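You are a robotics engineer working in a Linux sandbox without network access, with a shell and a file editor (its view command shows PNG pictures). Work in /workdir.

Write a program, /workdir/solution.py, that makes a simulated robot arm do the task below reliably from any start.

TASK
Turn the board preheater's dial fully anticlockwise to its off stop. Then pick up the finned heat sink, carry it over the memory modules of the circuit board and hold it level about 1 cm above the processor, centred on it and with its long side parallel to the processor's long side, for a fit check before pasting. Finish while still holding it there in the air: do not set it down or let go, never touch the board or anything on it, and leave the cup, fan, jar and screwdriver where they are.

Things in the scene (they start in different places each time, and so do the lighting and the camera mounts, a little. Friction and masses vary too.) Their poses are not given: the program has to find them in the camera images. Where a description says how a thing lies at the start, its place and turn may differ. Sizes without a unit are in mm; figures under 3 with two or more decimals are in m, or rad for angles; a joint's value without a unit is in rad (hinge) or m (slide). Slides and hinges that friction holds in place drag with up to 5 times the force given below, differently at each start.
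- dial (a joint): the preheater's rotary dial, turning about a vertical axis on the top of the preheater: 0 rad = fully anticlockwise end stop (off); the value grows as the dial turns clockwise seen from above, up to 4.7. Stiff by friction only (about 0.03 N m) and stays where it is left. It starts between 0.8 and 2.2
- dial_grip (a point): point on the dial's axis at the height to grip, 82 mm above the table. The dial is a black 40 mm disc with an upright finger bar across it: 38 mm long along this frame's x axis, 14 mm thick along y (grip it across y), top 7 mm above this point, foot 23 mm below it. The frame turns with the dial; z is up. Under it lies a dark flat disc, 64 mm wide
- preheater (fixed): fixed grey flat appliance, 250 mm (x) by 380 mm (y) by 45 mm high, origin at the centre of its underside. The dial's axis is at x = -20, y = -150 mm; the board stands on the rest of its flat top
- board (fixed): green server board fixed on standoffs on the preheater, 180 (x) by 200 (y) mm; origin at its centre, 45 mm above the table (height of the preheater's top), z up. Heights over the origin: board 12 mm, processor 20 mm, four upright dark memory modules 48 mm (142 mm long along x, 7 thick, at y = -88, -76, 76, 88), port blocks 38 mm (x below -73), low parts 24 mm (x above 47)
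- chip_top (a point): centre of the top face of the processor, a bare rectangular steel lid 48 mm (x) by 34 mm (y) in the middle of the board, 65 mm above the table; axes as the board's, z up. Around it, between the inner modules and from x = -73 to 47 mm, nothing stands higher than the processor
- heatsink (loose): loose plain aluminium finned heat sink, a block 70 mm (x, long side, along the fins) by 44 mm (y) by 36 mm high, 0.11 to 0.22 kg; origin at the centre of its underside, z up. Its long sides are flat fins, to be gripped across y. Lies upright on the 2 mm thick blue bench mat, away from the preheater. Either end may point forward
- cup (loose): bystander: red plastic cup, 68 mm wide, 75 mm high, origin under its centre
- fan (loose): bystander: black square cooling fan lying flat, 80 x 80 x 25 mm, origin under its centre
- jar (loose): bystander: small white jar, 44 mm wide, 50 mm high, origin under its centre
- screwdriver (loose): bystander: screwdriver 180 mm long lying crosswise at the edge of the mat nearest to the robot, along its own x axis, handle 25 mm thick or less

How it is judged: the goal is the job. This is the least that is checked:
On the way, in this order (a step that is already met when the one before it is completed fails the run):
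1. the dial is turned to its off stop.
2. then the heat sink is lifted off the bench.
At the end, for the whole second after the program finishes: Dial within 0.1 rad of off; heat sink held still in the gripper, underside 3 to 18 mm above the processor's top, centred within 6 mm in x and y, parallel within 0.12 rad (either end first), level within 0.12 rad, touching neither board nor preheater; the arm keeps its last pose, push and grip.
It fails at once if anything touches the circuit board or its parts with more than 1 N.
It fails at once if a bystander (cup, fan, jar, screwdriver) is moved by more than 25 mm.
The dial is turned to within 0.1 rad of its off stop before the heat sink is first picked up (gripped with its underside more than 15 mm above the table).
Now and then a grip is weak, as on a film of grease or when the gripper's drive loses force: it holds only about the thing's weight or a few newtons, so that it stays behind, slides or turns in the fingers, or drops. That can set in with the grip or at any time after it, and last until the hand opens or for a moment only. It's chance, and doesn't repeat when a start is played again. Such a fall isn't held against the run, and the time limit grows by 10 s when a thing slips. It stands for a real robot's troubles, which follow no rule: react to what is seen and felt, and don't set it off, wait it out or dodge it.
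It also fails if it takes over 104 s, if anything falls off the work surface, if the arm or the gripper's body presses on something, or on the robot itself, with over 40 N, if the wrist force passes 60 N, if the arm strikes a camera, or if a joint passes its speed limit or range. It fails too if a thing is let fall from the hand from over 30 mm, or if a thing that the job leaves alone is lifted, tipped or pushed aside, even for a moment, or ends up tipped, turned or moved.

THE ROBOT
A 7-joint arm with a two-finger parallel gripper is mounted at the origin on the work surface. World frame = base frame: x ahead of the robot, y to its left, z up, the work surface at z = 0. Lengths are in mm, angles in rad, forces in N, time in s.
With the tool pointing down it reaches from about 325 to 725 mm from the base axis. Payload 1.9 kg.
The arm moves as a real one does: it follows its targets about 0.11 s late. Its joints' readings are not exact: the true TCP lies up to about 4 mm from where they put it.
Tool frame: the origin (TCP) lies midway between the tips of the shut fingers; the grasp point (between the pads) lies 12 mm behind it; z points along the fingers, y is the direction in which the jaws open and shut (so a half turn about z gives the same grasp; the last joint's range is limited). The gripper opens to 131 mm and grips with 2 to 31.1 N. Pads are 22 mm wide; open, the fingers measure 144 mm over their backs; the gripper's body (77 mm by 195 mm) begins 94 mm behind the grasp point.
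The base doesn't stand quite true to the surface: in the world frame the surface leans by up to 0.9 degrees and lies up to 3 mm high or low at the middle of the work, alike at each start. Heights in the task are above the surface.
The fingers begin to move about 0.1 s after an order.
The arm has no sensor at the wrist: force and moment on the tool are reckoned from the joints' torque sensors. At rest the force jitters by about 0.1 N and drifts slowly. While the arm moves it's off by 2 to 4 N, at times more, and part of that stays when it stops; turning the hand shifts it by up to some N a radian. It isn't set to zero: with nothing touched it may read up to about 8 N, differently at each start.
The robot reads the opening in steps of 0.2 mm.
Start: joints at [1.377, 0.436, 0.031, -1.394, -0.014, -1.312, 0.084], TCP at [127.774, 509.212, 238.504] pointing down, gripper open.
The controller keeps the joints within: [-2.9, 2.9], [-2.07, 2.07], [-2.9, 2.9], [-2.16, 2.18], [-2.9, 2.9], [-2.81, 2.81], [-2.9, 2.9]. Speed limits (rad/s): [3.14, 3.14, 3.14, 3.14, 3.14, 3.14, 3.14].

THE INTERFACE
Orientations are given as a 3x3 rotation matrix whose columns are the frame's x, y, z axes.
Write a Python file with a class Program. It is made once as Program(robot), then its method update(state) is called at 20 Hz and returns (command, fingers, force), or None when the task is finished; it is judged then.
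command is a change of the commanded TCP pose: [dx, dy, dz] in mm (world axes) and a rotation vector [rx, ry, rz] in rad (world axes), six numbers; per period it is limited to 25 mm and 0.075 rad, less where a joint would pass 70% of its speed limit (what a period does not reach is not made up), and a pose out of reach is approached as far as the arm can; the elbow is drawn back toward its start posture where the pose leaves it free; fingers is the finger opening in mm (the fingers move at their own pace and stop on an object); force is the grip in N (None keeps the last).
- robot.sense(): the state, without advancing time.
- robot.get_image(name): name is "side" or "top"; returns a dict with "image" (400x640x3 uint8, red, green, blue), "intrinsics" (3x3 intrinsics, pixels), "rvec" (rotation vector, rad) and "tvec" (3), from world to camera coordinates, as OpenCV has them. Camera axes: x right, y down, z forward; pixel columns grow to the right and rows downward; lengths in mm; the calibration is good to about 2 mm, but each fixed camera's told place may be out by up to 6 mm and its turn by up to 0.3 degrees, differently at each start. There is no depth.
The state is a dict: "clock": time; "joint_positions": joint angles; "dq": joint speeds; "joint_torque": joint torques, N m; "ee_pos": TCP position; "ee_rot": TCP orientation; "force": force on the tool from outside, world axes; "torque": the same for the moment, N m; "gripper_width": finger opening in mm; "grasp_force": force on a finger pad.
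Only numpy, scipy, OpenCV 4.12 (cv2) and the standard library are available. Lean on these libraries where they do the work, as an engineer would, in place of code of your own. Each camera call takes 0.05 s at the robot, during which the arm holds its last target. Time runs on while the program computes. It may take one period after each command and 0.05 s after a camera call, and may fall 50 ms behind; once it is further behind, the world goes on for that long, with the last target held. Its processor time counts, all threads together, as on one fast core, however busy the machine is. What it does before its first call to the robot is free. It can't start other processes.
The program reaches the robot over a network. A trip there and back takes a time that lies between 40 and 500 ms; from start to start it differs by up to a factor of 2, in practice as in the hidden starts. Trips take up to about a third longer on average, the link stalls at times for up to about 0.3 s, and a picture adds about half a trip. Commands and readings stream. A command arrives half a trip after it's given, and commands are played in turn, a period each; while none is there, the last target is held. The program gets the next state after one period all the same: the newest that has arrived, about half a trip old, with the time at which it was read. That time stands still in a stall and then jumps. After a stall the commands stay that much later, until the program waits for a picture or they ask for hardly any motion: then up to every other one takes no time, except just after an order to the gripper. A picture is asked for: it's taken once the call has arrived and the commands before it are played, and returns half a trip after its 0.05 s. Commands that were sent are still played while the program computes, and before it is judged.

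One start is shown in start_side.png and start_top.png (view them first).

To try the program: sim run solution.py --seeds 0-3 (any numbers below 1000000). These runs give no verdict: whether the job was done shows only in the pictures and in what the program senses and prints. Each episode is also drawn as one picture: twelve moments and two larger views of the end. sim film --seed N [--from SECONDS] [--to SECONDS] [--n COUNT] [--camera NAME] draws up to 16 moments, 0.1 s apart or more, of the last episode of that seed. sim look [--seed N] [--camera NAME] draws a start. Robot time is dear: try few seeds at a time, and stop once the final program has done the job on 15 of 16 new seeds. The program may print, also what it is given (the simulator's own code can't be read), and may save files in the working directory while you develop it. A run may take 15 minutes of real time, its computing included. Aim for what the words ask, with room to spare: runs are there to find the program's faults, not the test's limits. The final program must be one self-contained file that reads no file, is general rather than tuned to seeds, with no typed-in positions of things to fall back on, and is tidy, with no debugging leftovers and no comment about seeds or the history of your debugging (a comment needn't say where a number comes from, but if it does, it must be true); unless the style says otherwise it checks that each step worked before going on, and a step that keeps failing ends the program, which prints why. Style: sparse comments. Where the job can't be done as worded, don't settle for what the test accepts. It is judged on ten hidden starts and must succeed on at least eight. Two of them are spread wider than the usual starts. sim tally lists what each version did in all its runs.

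View /workdir/start_side.png

View /workdir/start_top.png

```bash
cd /workdir; ls -la; sim --help; sim run --help; sim look --help; sim film --help; nproc; python3 -V
```

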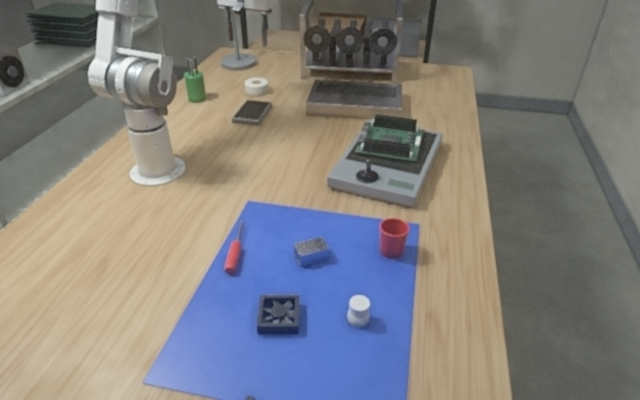

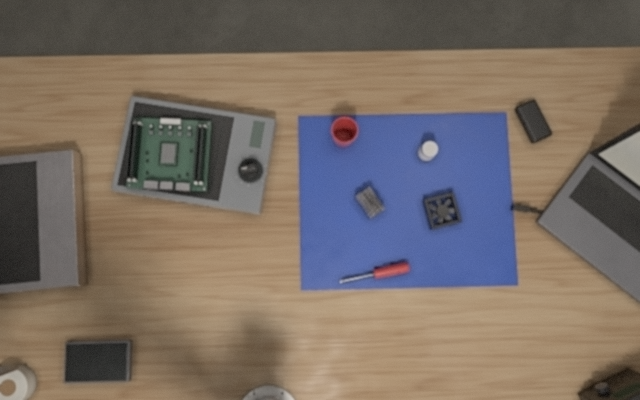

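```text
total 604
drwxr-xr-x  3 agent agent   4096 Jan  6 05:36 .
drwxr-xr-x 23 root  root    4096 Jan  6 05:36 ..
drwxr-xr-x  2 agent agent   4096 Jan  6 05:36 pics
-rw-r--r--  1 agent agent 306228 Jan  1  1970 start_side.png
-rw-r--r--  1 agent agent 296519 Jan  1  1970 start_top.png
usage: sim [-h] {run,look,film,tally} ...

positional arguments:
  {run,look,film,tally}

options:
  -h, --help            show this help message and exit
usage: sim run [-h] [--seeds SEEDS] [--film] program

positional arguments:
  program

options:
  -h, --help     show this help message and exit
  --seeds SEEDS
  --film
usage: sim look [-h] [--seed SEED] [--camera CAMERA]

options:
  -h, --help       show this help message and exit
  --seed SEED
  --camera CAMERA
usage: sim film [-h] [--seed SEED] [--from START] [--to STOP] [--n N]
                [--camera CAMERA]

options:
  -h, --help       show this help message and exit
  --seed SEED
  --from START
  --to STOP
  --n N
  --camera CAMERA
4
Python 3.13.15
```

```bash
cd /workdir; mkdir -p data; cat > grab.py <<'E'
import numpy as np, pickle, os, time
class Program:
    def __init__(s, robot):
        s.r=robot
    def update(s, st):
        d={'st':st,'top':[],'side':[]}
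        for i in range(3):
            for n in('top','side'):
                d[n].append(s.r.get_image(n)); print(n, s.r.sense()['clock'])
        k=len([f for f in os.listdir('data') if f.startswith('g')])
        pickle.dump(d,open('data/g%d_%d.pkl'%(k,os.getpid()),'wb'))
        np.set_printoptions(precision=4,suppress=True)
        print(st)
        for n in('top','side'): print({k:v for k,v in d[n][0].items() if k!='image'})
        return None
E
time sim run grab.py --seeds 0-1; ls data pics; sim look --seed 2; sim tally
```

```text
seed 0: ran (3.06 s)
  peaks (forces smoothed over 0.04 s; joint_speed as a share of its limit): {'wrist_N': 0.18, 'joint_speed': 0.0}
  printed:
    top 0.225
    side 0.525
    top 0.8
    side 1.1083
    top 1.375
    side 1.6833
    {'clock': 0.0, 'joint_positions': array([ 1.3768,  0.4448,  0.0329, -1.4   , -0.0118, -1.3124,  0.0837]), 'dq': array([-0.0038, -0.0113, -0.0059,  0.0059, -0.0021,  0.0043,  0.0006]), 'joint_torque': array([  0.8876, -27.1162,  -1.0882,   9.2107,  -0.0121,  -1.1399,
            -0.1638]), 'ee_pos': array([125.8565, 506.5084, 231.4973]), 'ee_rot': array([[ 0.2423,  0.9702, -0.0052],
           [ 0.9701, -0.2423, -0.0147],
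           [-0.0155, -0.0015, -0.9999]]), 'force': array([ 2.7531,  3.4962, -5.7416]), 'torque': array([ 0.4753, -0.7161, -0.2095]), 'grasp_force': 0.0, 'gripper_width': 131.272}
    {'intrinsics': array([[464.6537,   0.    , 324.5417],
           [  0.    , 464.6537, 199.2978],
           [  0.    ,   0.    ,   1.    ]]), 'rvec': array([ 2.1605, -2.1756,  0.1258]), 'tvec': array([-146.128 ,  542.7733, 1157.6234])}
    {'intrinsics': array([[471.8614,   0.    , 320.6557],
           [  0.    , 471.8614, 194.8486],
           [  0.    ,   0.    ,   1.    ]]), 'rvec': array([ 2.2061,  0.227 , -0.1155]), 'tvec': array([-495.9627,  -90.5353, 1386.7184])}
seed 1: ran (3.19 s)
  peaks (forces smoothed over 0.04 s; joint_speed as a share of its limit): {'wrist_N': 0.18, 'joint_speed': 0.0}
  printed:
    top 0.2333
    side 0.525
    top 0.85
    side 1.1583
    top 1.4667
    side 1.8
    {'clock': 0.0, 'joint_positions': array([ 1.3768,  0.4448,  0.0329, -1.4   , -0.0118, -1.3124,  0.0837]), 'dq': array([-0.0034, -0.01  ,  0.0005,  0.0087, -0.0017,  0.0017,  0.0016]), 'joint_torque': array([  0.5241, -24.4379,  -0.7604,  10.6701,  -0.6981,   0.9009,
            -0.147 ]), 'ee_pos': array([125.8568, 506.5091, 231.4956]), 'ee_rot': array([[ 0.2423,  0.9702, -0.0052],
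           [ 0.9701, -0.2423, -0.0147],
           [-0.0155, -0.0015, -0.9999]]), 'force': array([ 0.0247, -4.613 , -1.5151]), 'torque': array([-0.2298,  0.056 , -0.1942]), 'grasp_force': 0.0, 'gripper_width': 131.272}
    {'intrinsics': array([[464.6537,   0.    , 324.5417],
           [  0.    , 464.6537, 199.2978],
           [  0.    ,   0.    ,   1.    ]]), 'rvec': array([ 2.1394, -2.1826,  0.1308]), 'tvec': array([-124.3287,  540.3757, 1176.1936])}
    {'intrinsics': array([[471.8614,   0.    , 320.6557],
           [  0.    , 471.8614, 194.8486],
           [  0.    ,   0.    ,   1.    ]]), 'rvec': array([ 2.2239,  0.1876, -0.1363]), 'tvec': array([-499.6477,  -69.9194, 1383.6923])}
2 run
data:
g0_865.pkl
g1_866.pkl

pics:
picture: /workdir/pics/look_1.png
version 1, grab.py: 2 runs, on seeds 0-1; peak wrist force 0 N, highest fall 0 mm, largest shift of a thing to be left alone 0 mm
The program as it stands hasn't run.

real	0m2.446s
user	0m0.019s
sys	0m0.007s
```

```bash
cd /workdir; sim run grab.py --seeds 2-13 | grep -E "seed|side 1"; ls data pics; cat > v.py <<'E'
import pickle,glob,numpy as np,cv2
fs=sorted(glob.glob('data/g*.pkl'),key=lambda f:int(f.split('/g')[1].split('_')[0]))
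D=[pickle.load(open(f,'rb')) for f in fs]
print(fs)
for n in('top','side'):
    ims=[d[n][0]['image'][:,:,::-1] for d in D[:12]]
    cv2.imwrite('pics/all_%s.png'%n,np.vstack([np.hstack(ims[i:i+3]) for i in range(0,12,3)]))
    for d in D:
        c=d[n][0];R=cv2.Rodrigues(c['rvec'])[0];print(n,np.round(-R.T@c['tvec']),np.round(R[2],3),np.std(d[n][0]['image'].astype(float)-d[n][1]['image']))
E
python3 v.py
```

View /workdir/pics/all_top.png

View /workdir/pics/all_side.png

```text
seed 2: ran (3.59 s)
    side 1.4167
seed 3: ran (3.18 s)
    side 1.1667
    side 1.7833
seed 4: ran (3.88 s)
    side 1.5917
seed 5: ran (3.98 s)
    side 1.65
seed 6: ran (3.48 s)
    side 1.425
seed 7: ran (3.89 s)
    side 1.6083
seed 8: ran (3.2 s)
    side 1.2
    side 1.8167
seed 9: ran (3.87 s)
    side 1.5667
seed 10: ran (3.05 s)
    side 1.125
    side 1.675
seed 11: ran (3.43 s)
    side 1.2917
seed 12: ran (3.05 s)
    side 1.1
    side 1.65
seed 13: ran (3.43 s)
    side 1.3
data:
g0_865.pkl
g10_3565.pkl
g11_3567.pkl
g12_3571.pkl
g13_3574.pkl
g1_866.pkl
g2_1470.pkl
g3_1465.pkl
g4_1471.pkl
g5_1468.pkl
g6_2517.pkl
g7_2520.pkl
g8_2523.pkl
g9_2526.pkl

pics:
look_1.png
['data/g0_865.pkl', 'data/g1_866.pkl', 'data/g2_1470.pkl', 'data/g3_1465.pkl', 'data/g4_1471.pkl', 'data/g5_1468.pkl', 'data/g6_2517.pkl', 'data/g7_2520.pkl', 'data/g8_2523.pkl', 'data/g9_2526.pkl', 'data/g10_3565.pkl', 'data/g11_3567.pkl', 'data/g12_3571.pkl', 'data/g13_3574.pkl']
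top [ 412. -142. 1211.] [ 0.109 -0.007 -0.994] 2.0310983324582885
top [ 395. -131. 1232.] [ 0.119 -0.003 -0.993] 2.090472771338594
top [ 419. -131. 1238.] [ 0.084  0.006 -0.996] 2.0843761368726597
top [ 406. -114. 1237.] [ 0.114 -0.029 -0.993] 2.194427394173142
top [ 404. -119. 1223.] [ 0.105 -0.023 -0.994] 2.232014847996591
top [ 396. -144. 1236.] [ 0.121  0.012 -0.993] 2.2080187641362357
top [ 432. -145. 1225.] [ 0.093 -0.006 -0.996] 2.2746909945317353
top [ 391. -141. 1216.] [ 0.122  0.013 -0.992] 2.0759093447475174
top [ 426. -123. 1228.] [ 0.093 -0.029 -0.995] 2.23929455168049
top [ 405. -132. 1237.] [ 0.118 -0.009 -0.993] 2.1042705952600547
top [ 431. -141. 1242.] [ 0.07  -0.01  -0.998] 2.182275556310798
top [ 402. -139. 1243.] [ 0.111  0.01  -0.994] 2.1539784554734553
top [ 414. -125. 1225.] [ 0.104 -0.018 -0.994] 2.041317425094649
top [ 429. -134. 1238.] [ 0.089 -0.002 -0.996] 2.147055506268626
side [  724. -1037.   760.] [-0.164  0.782 -0.601] 2.056733777962772
side [  724. -1022.   774.] [-0.164  0.774 -0.611] 1.9409009582308394
side [  704. -1013.   761.] [-0.161  0.777 -0.609] 2.004747248582894
side [  720. -1018.   796.] [-0.151  0.759 -0.634] 1.954674076522081
side [  707. -1026.   780.] [-0.16   0.782 -0.602] 1.991342367148983
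side [  740. -1049.   789.] [-0.198  0.771 -0.605] 2.070694524082674
side [  725. -1036.   773.] [-0.178  0.783 -0.596] 2.0527506276761045
side [  706. -1041.   781.] [-0.163  0.775 -0.611] 1.9646269467514013
side [  739. -1035.   799.] [-0.176  0.772 -0.61 ] 1.851598021765377
side [  738. -1020.   783.] [-0.172  0.772 -0.613] 1.8940297141124827
side [  742. -1018.   799.] [-0.177  0.767 -0.617] 1.9332072315965088
side [  731. -1039.   803.] [-0.186  0.77  -0.61 ] 1.8738008386430256
side [  708. -1018.   793.] [-0.147  0.773 -0.617] 1.9177610098728406
side [  711. -1030.   791.] [-0.157  0.781 -0.604] 2.2084851513688437
```

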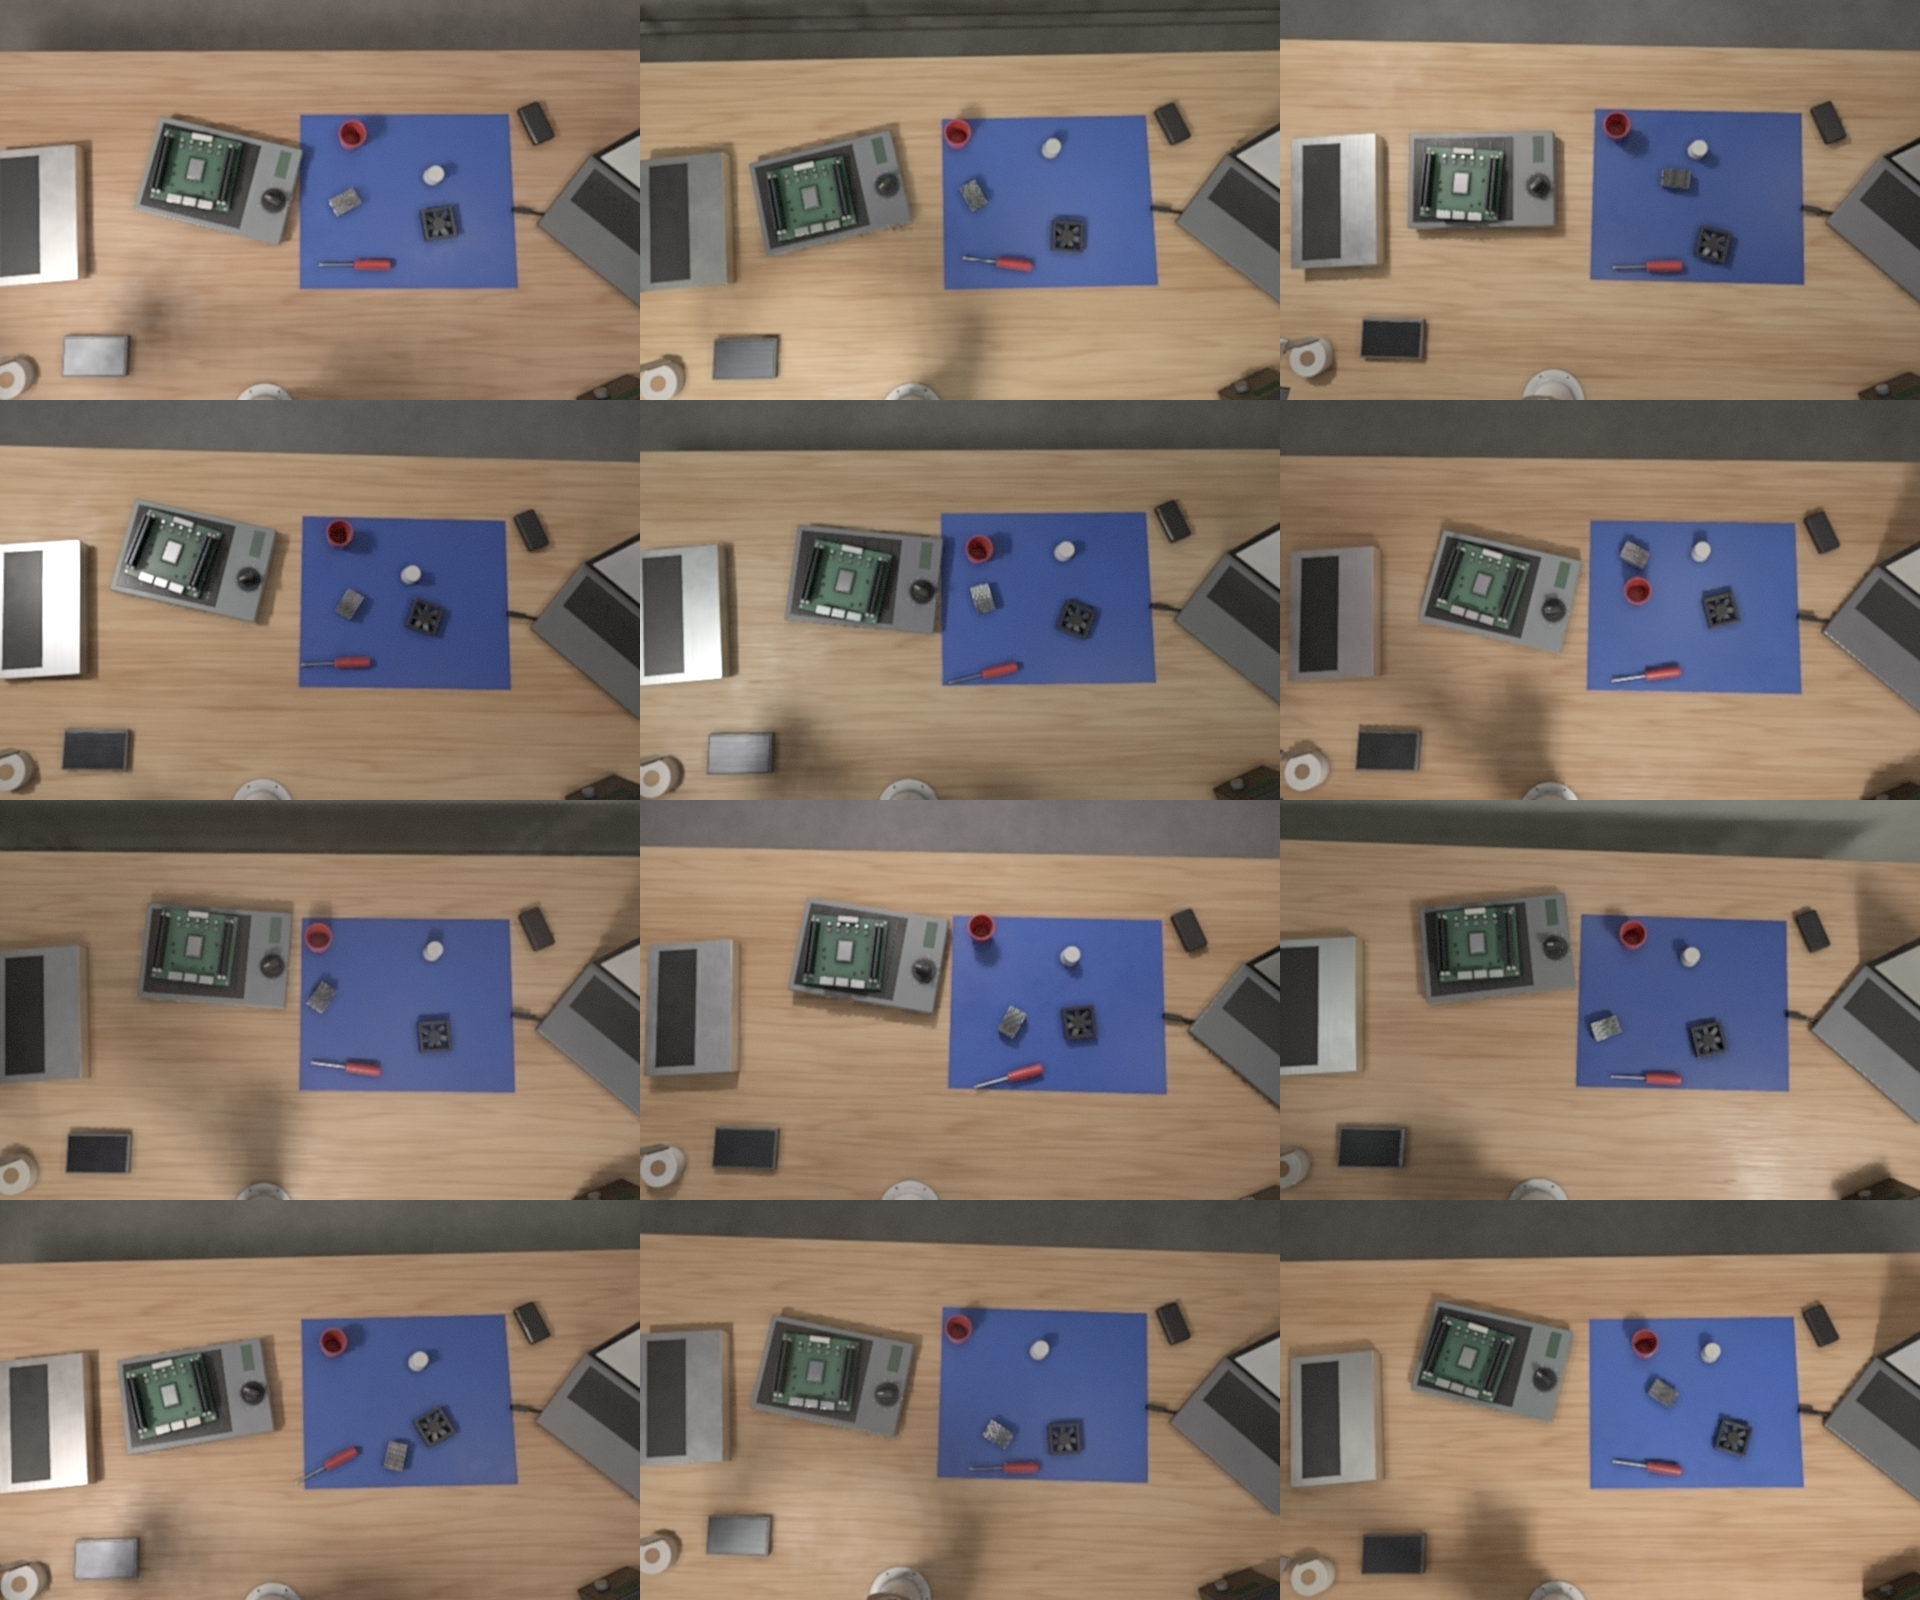

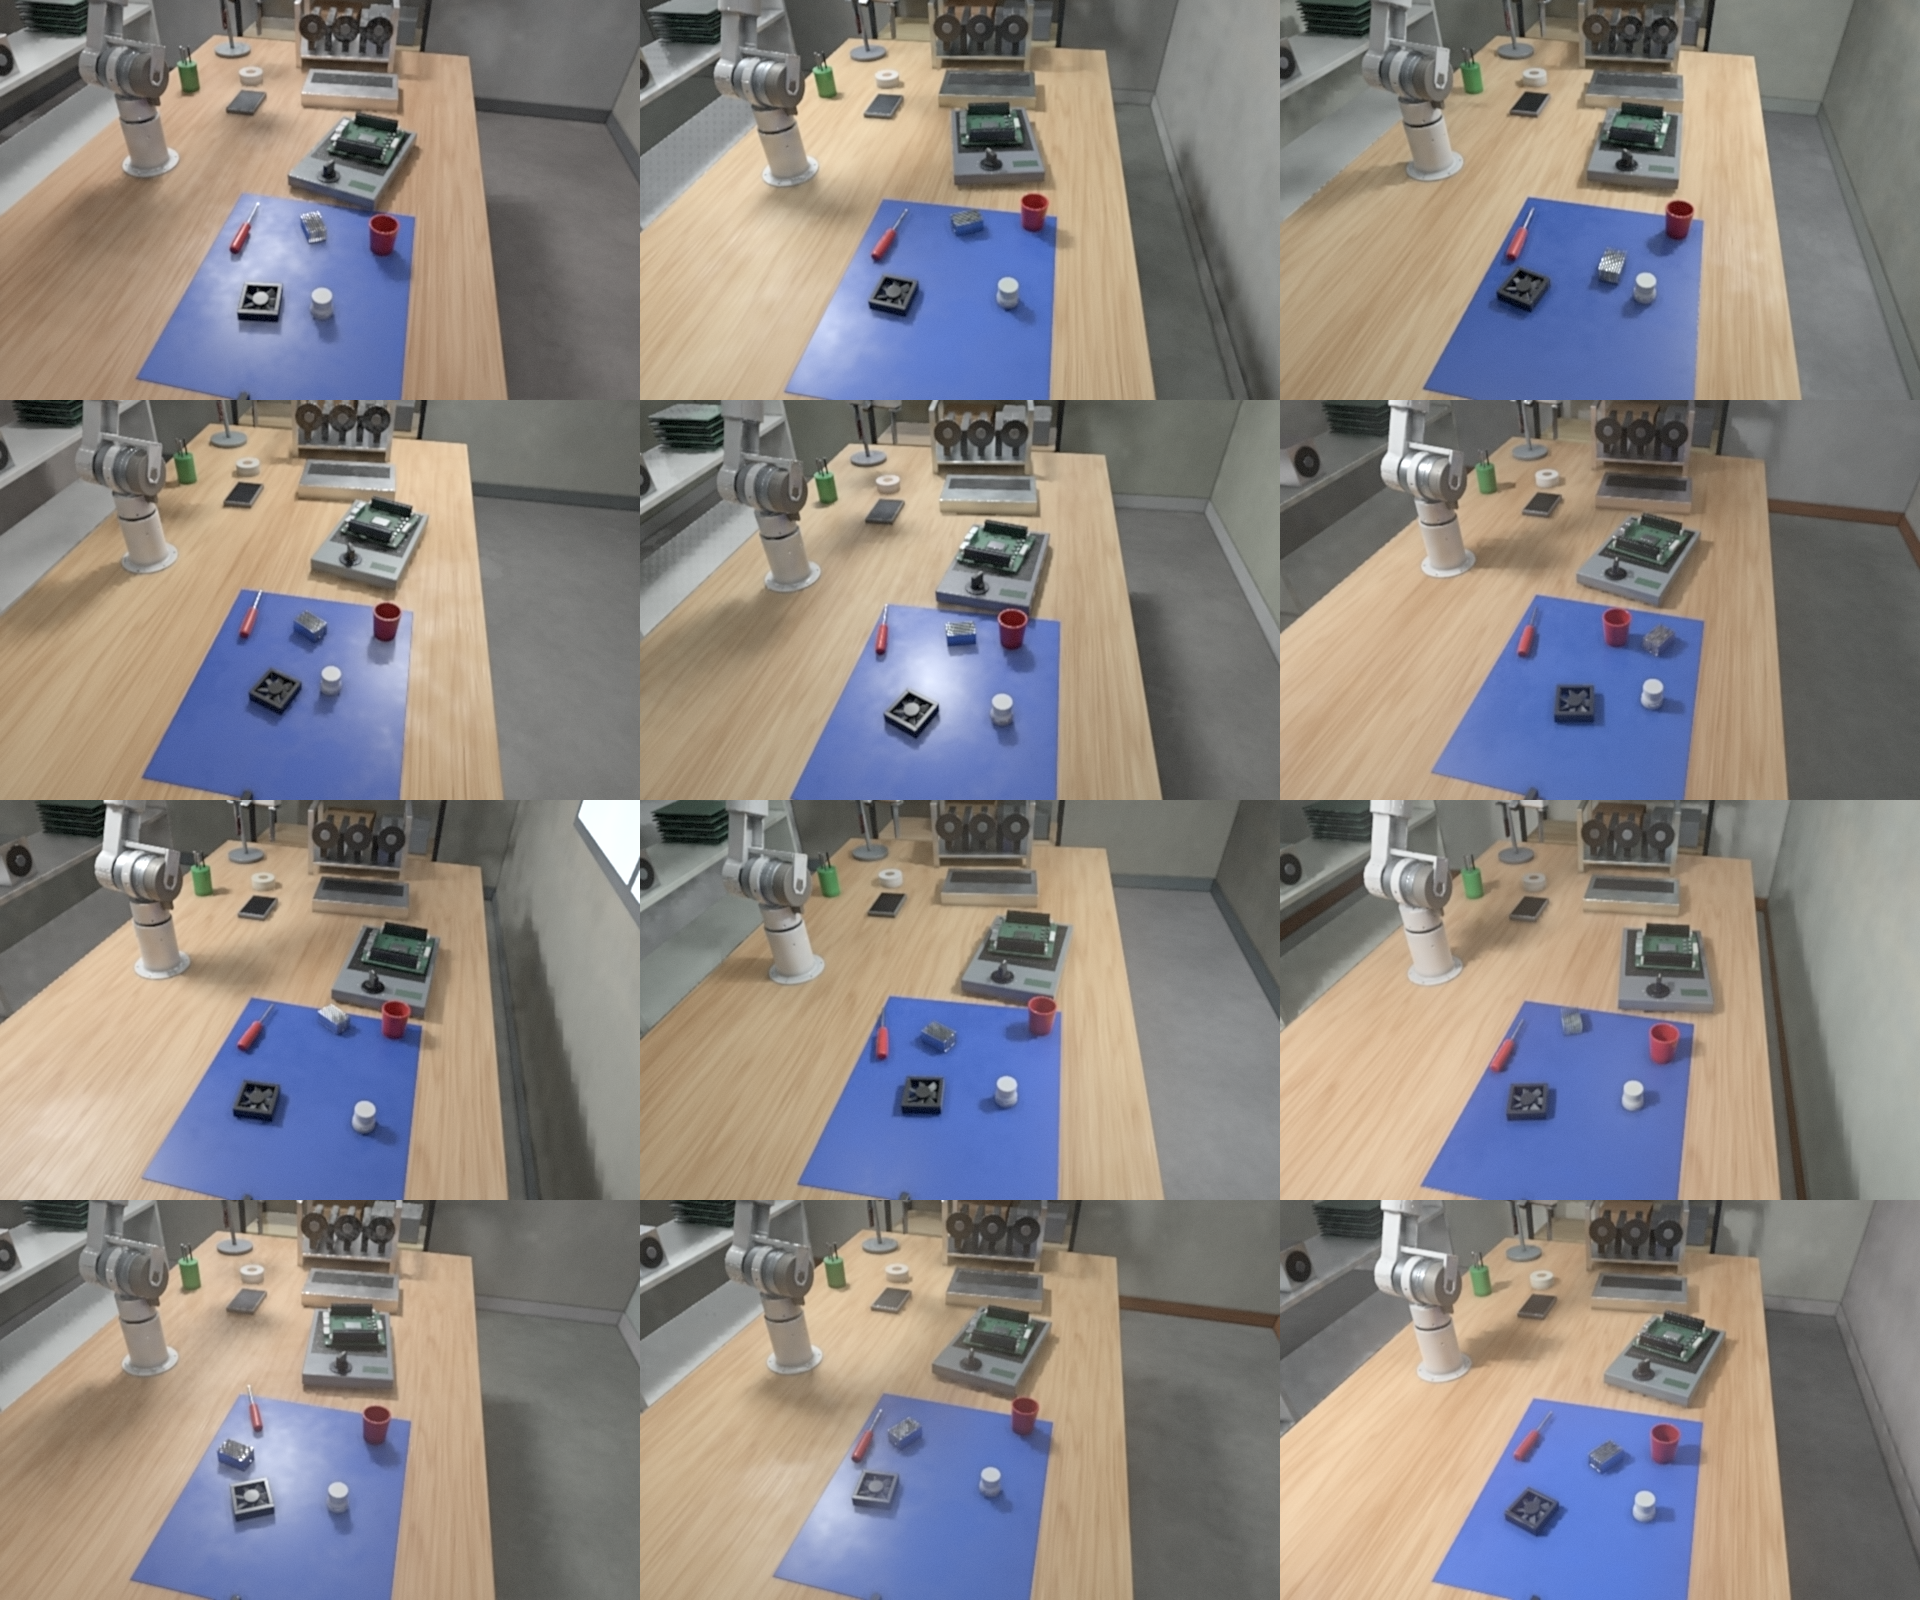

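```bash
cd /workdir; cat > c.py <<'E'
import pickle,glob,numpy as np,cv2
np.set_printoptions(precision=2,suppress=True,linewidth=160)
fs=sorted(glob.glob('data/g*.pkl'),key=lambda f:int(f.split('/g')[1].split('_')[0]))
D=[pickle.load(open(f,'rb')) for f in fs]
def sheet(ims,n,name):
    ims=[np.clip(i,0,255).astype(np.uint8) for i in ims]
    ims=[i if i.ndim==3 else np.dstack([i]*3) for i in ims]
    while len(ims)%n: ims.append(ims[0]*0)
    cv2.imwrite('pics/%s.png'%name,np.vstack([np.hstack(ims[i:i+n]) for i in range(0,len(ims),n)])[:,:,::-1])
E
cat > v.py <<'E'
from c import *
ims=[];im2=[]
for d in [D[i] for i in(0,1,2,6,10,11)]:
    im=np.mean([c['image'] for c in d['top']],0)
    ims.append(cv2.resize(im[95:260,105:310],None,fx=4.5,fy=4.5,interpolation=cv2.INTER_CUBIC))
    im=np.mean([c['image'] for c in d['side']],0)
    im2.append(cv2.resize(im[95:225,280:445],None,fx=5.5,fy=5.5,interpolation=cv2.INTER_CUBIC))
sheet(ims,2,'z');sheet(im2,2,'z2')
E
python3 v.py
```

View /workdir/pics/z.png

View /workdir/pics/z2.png

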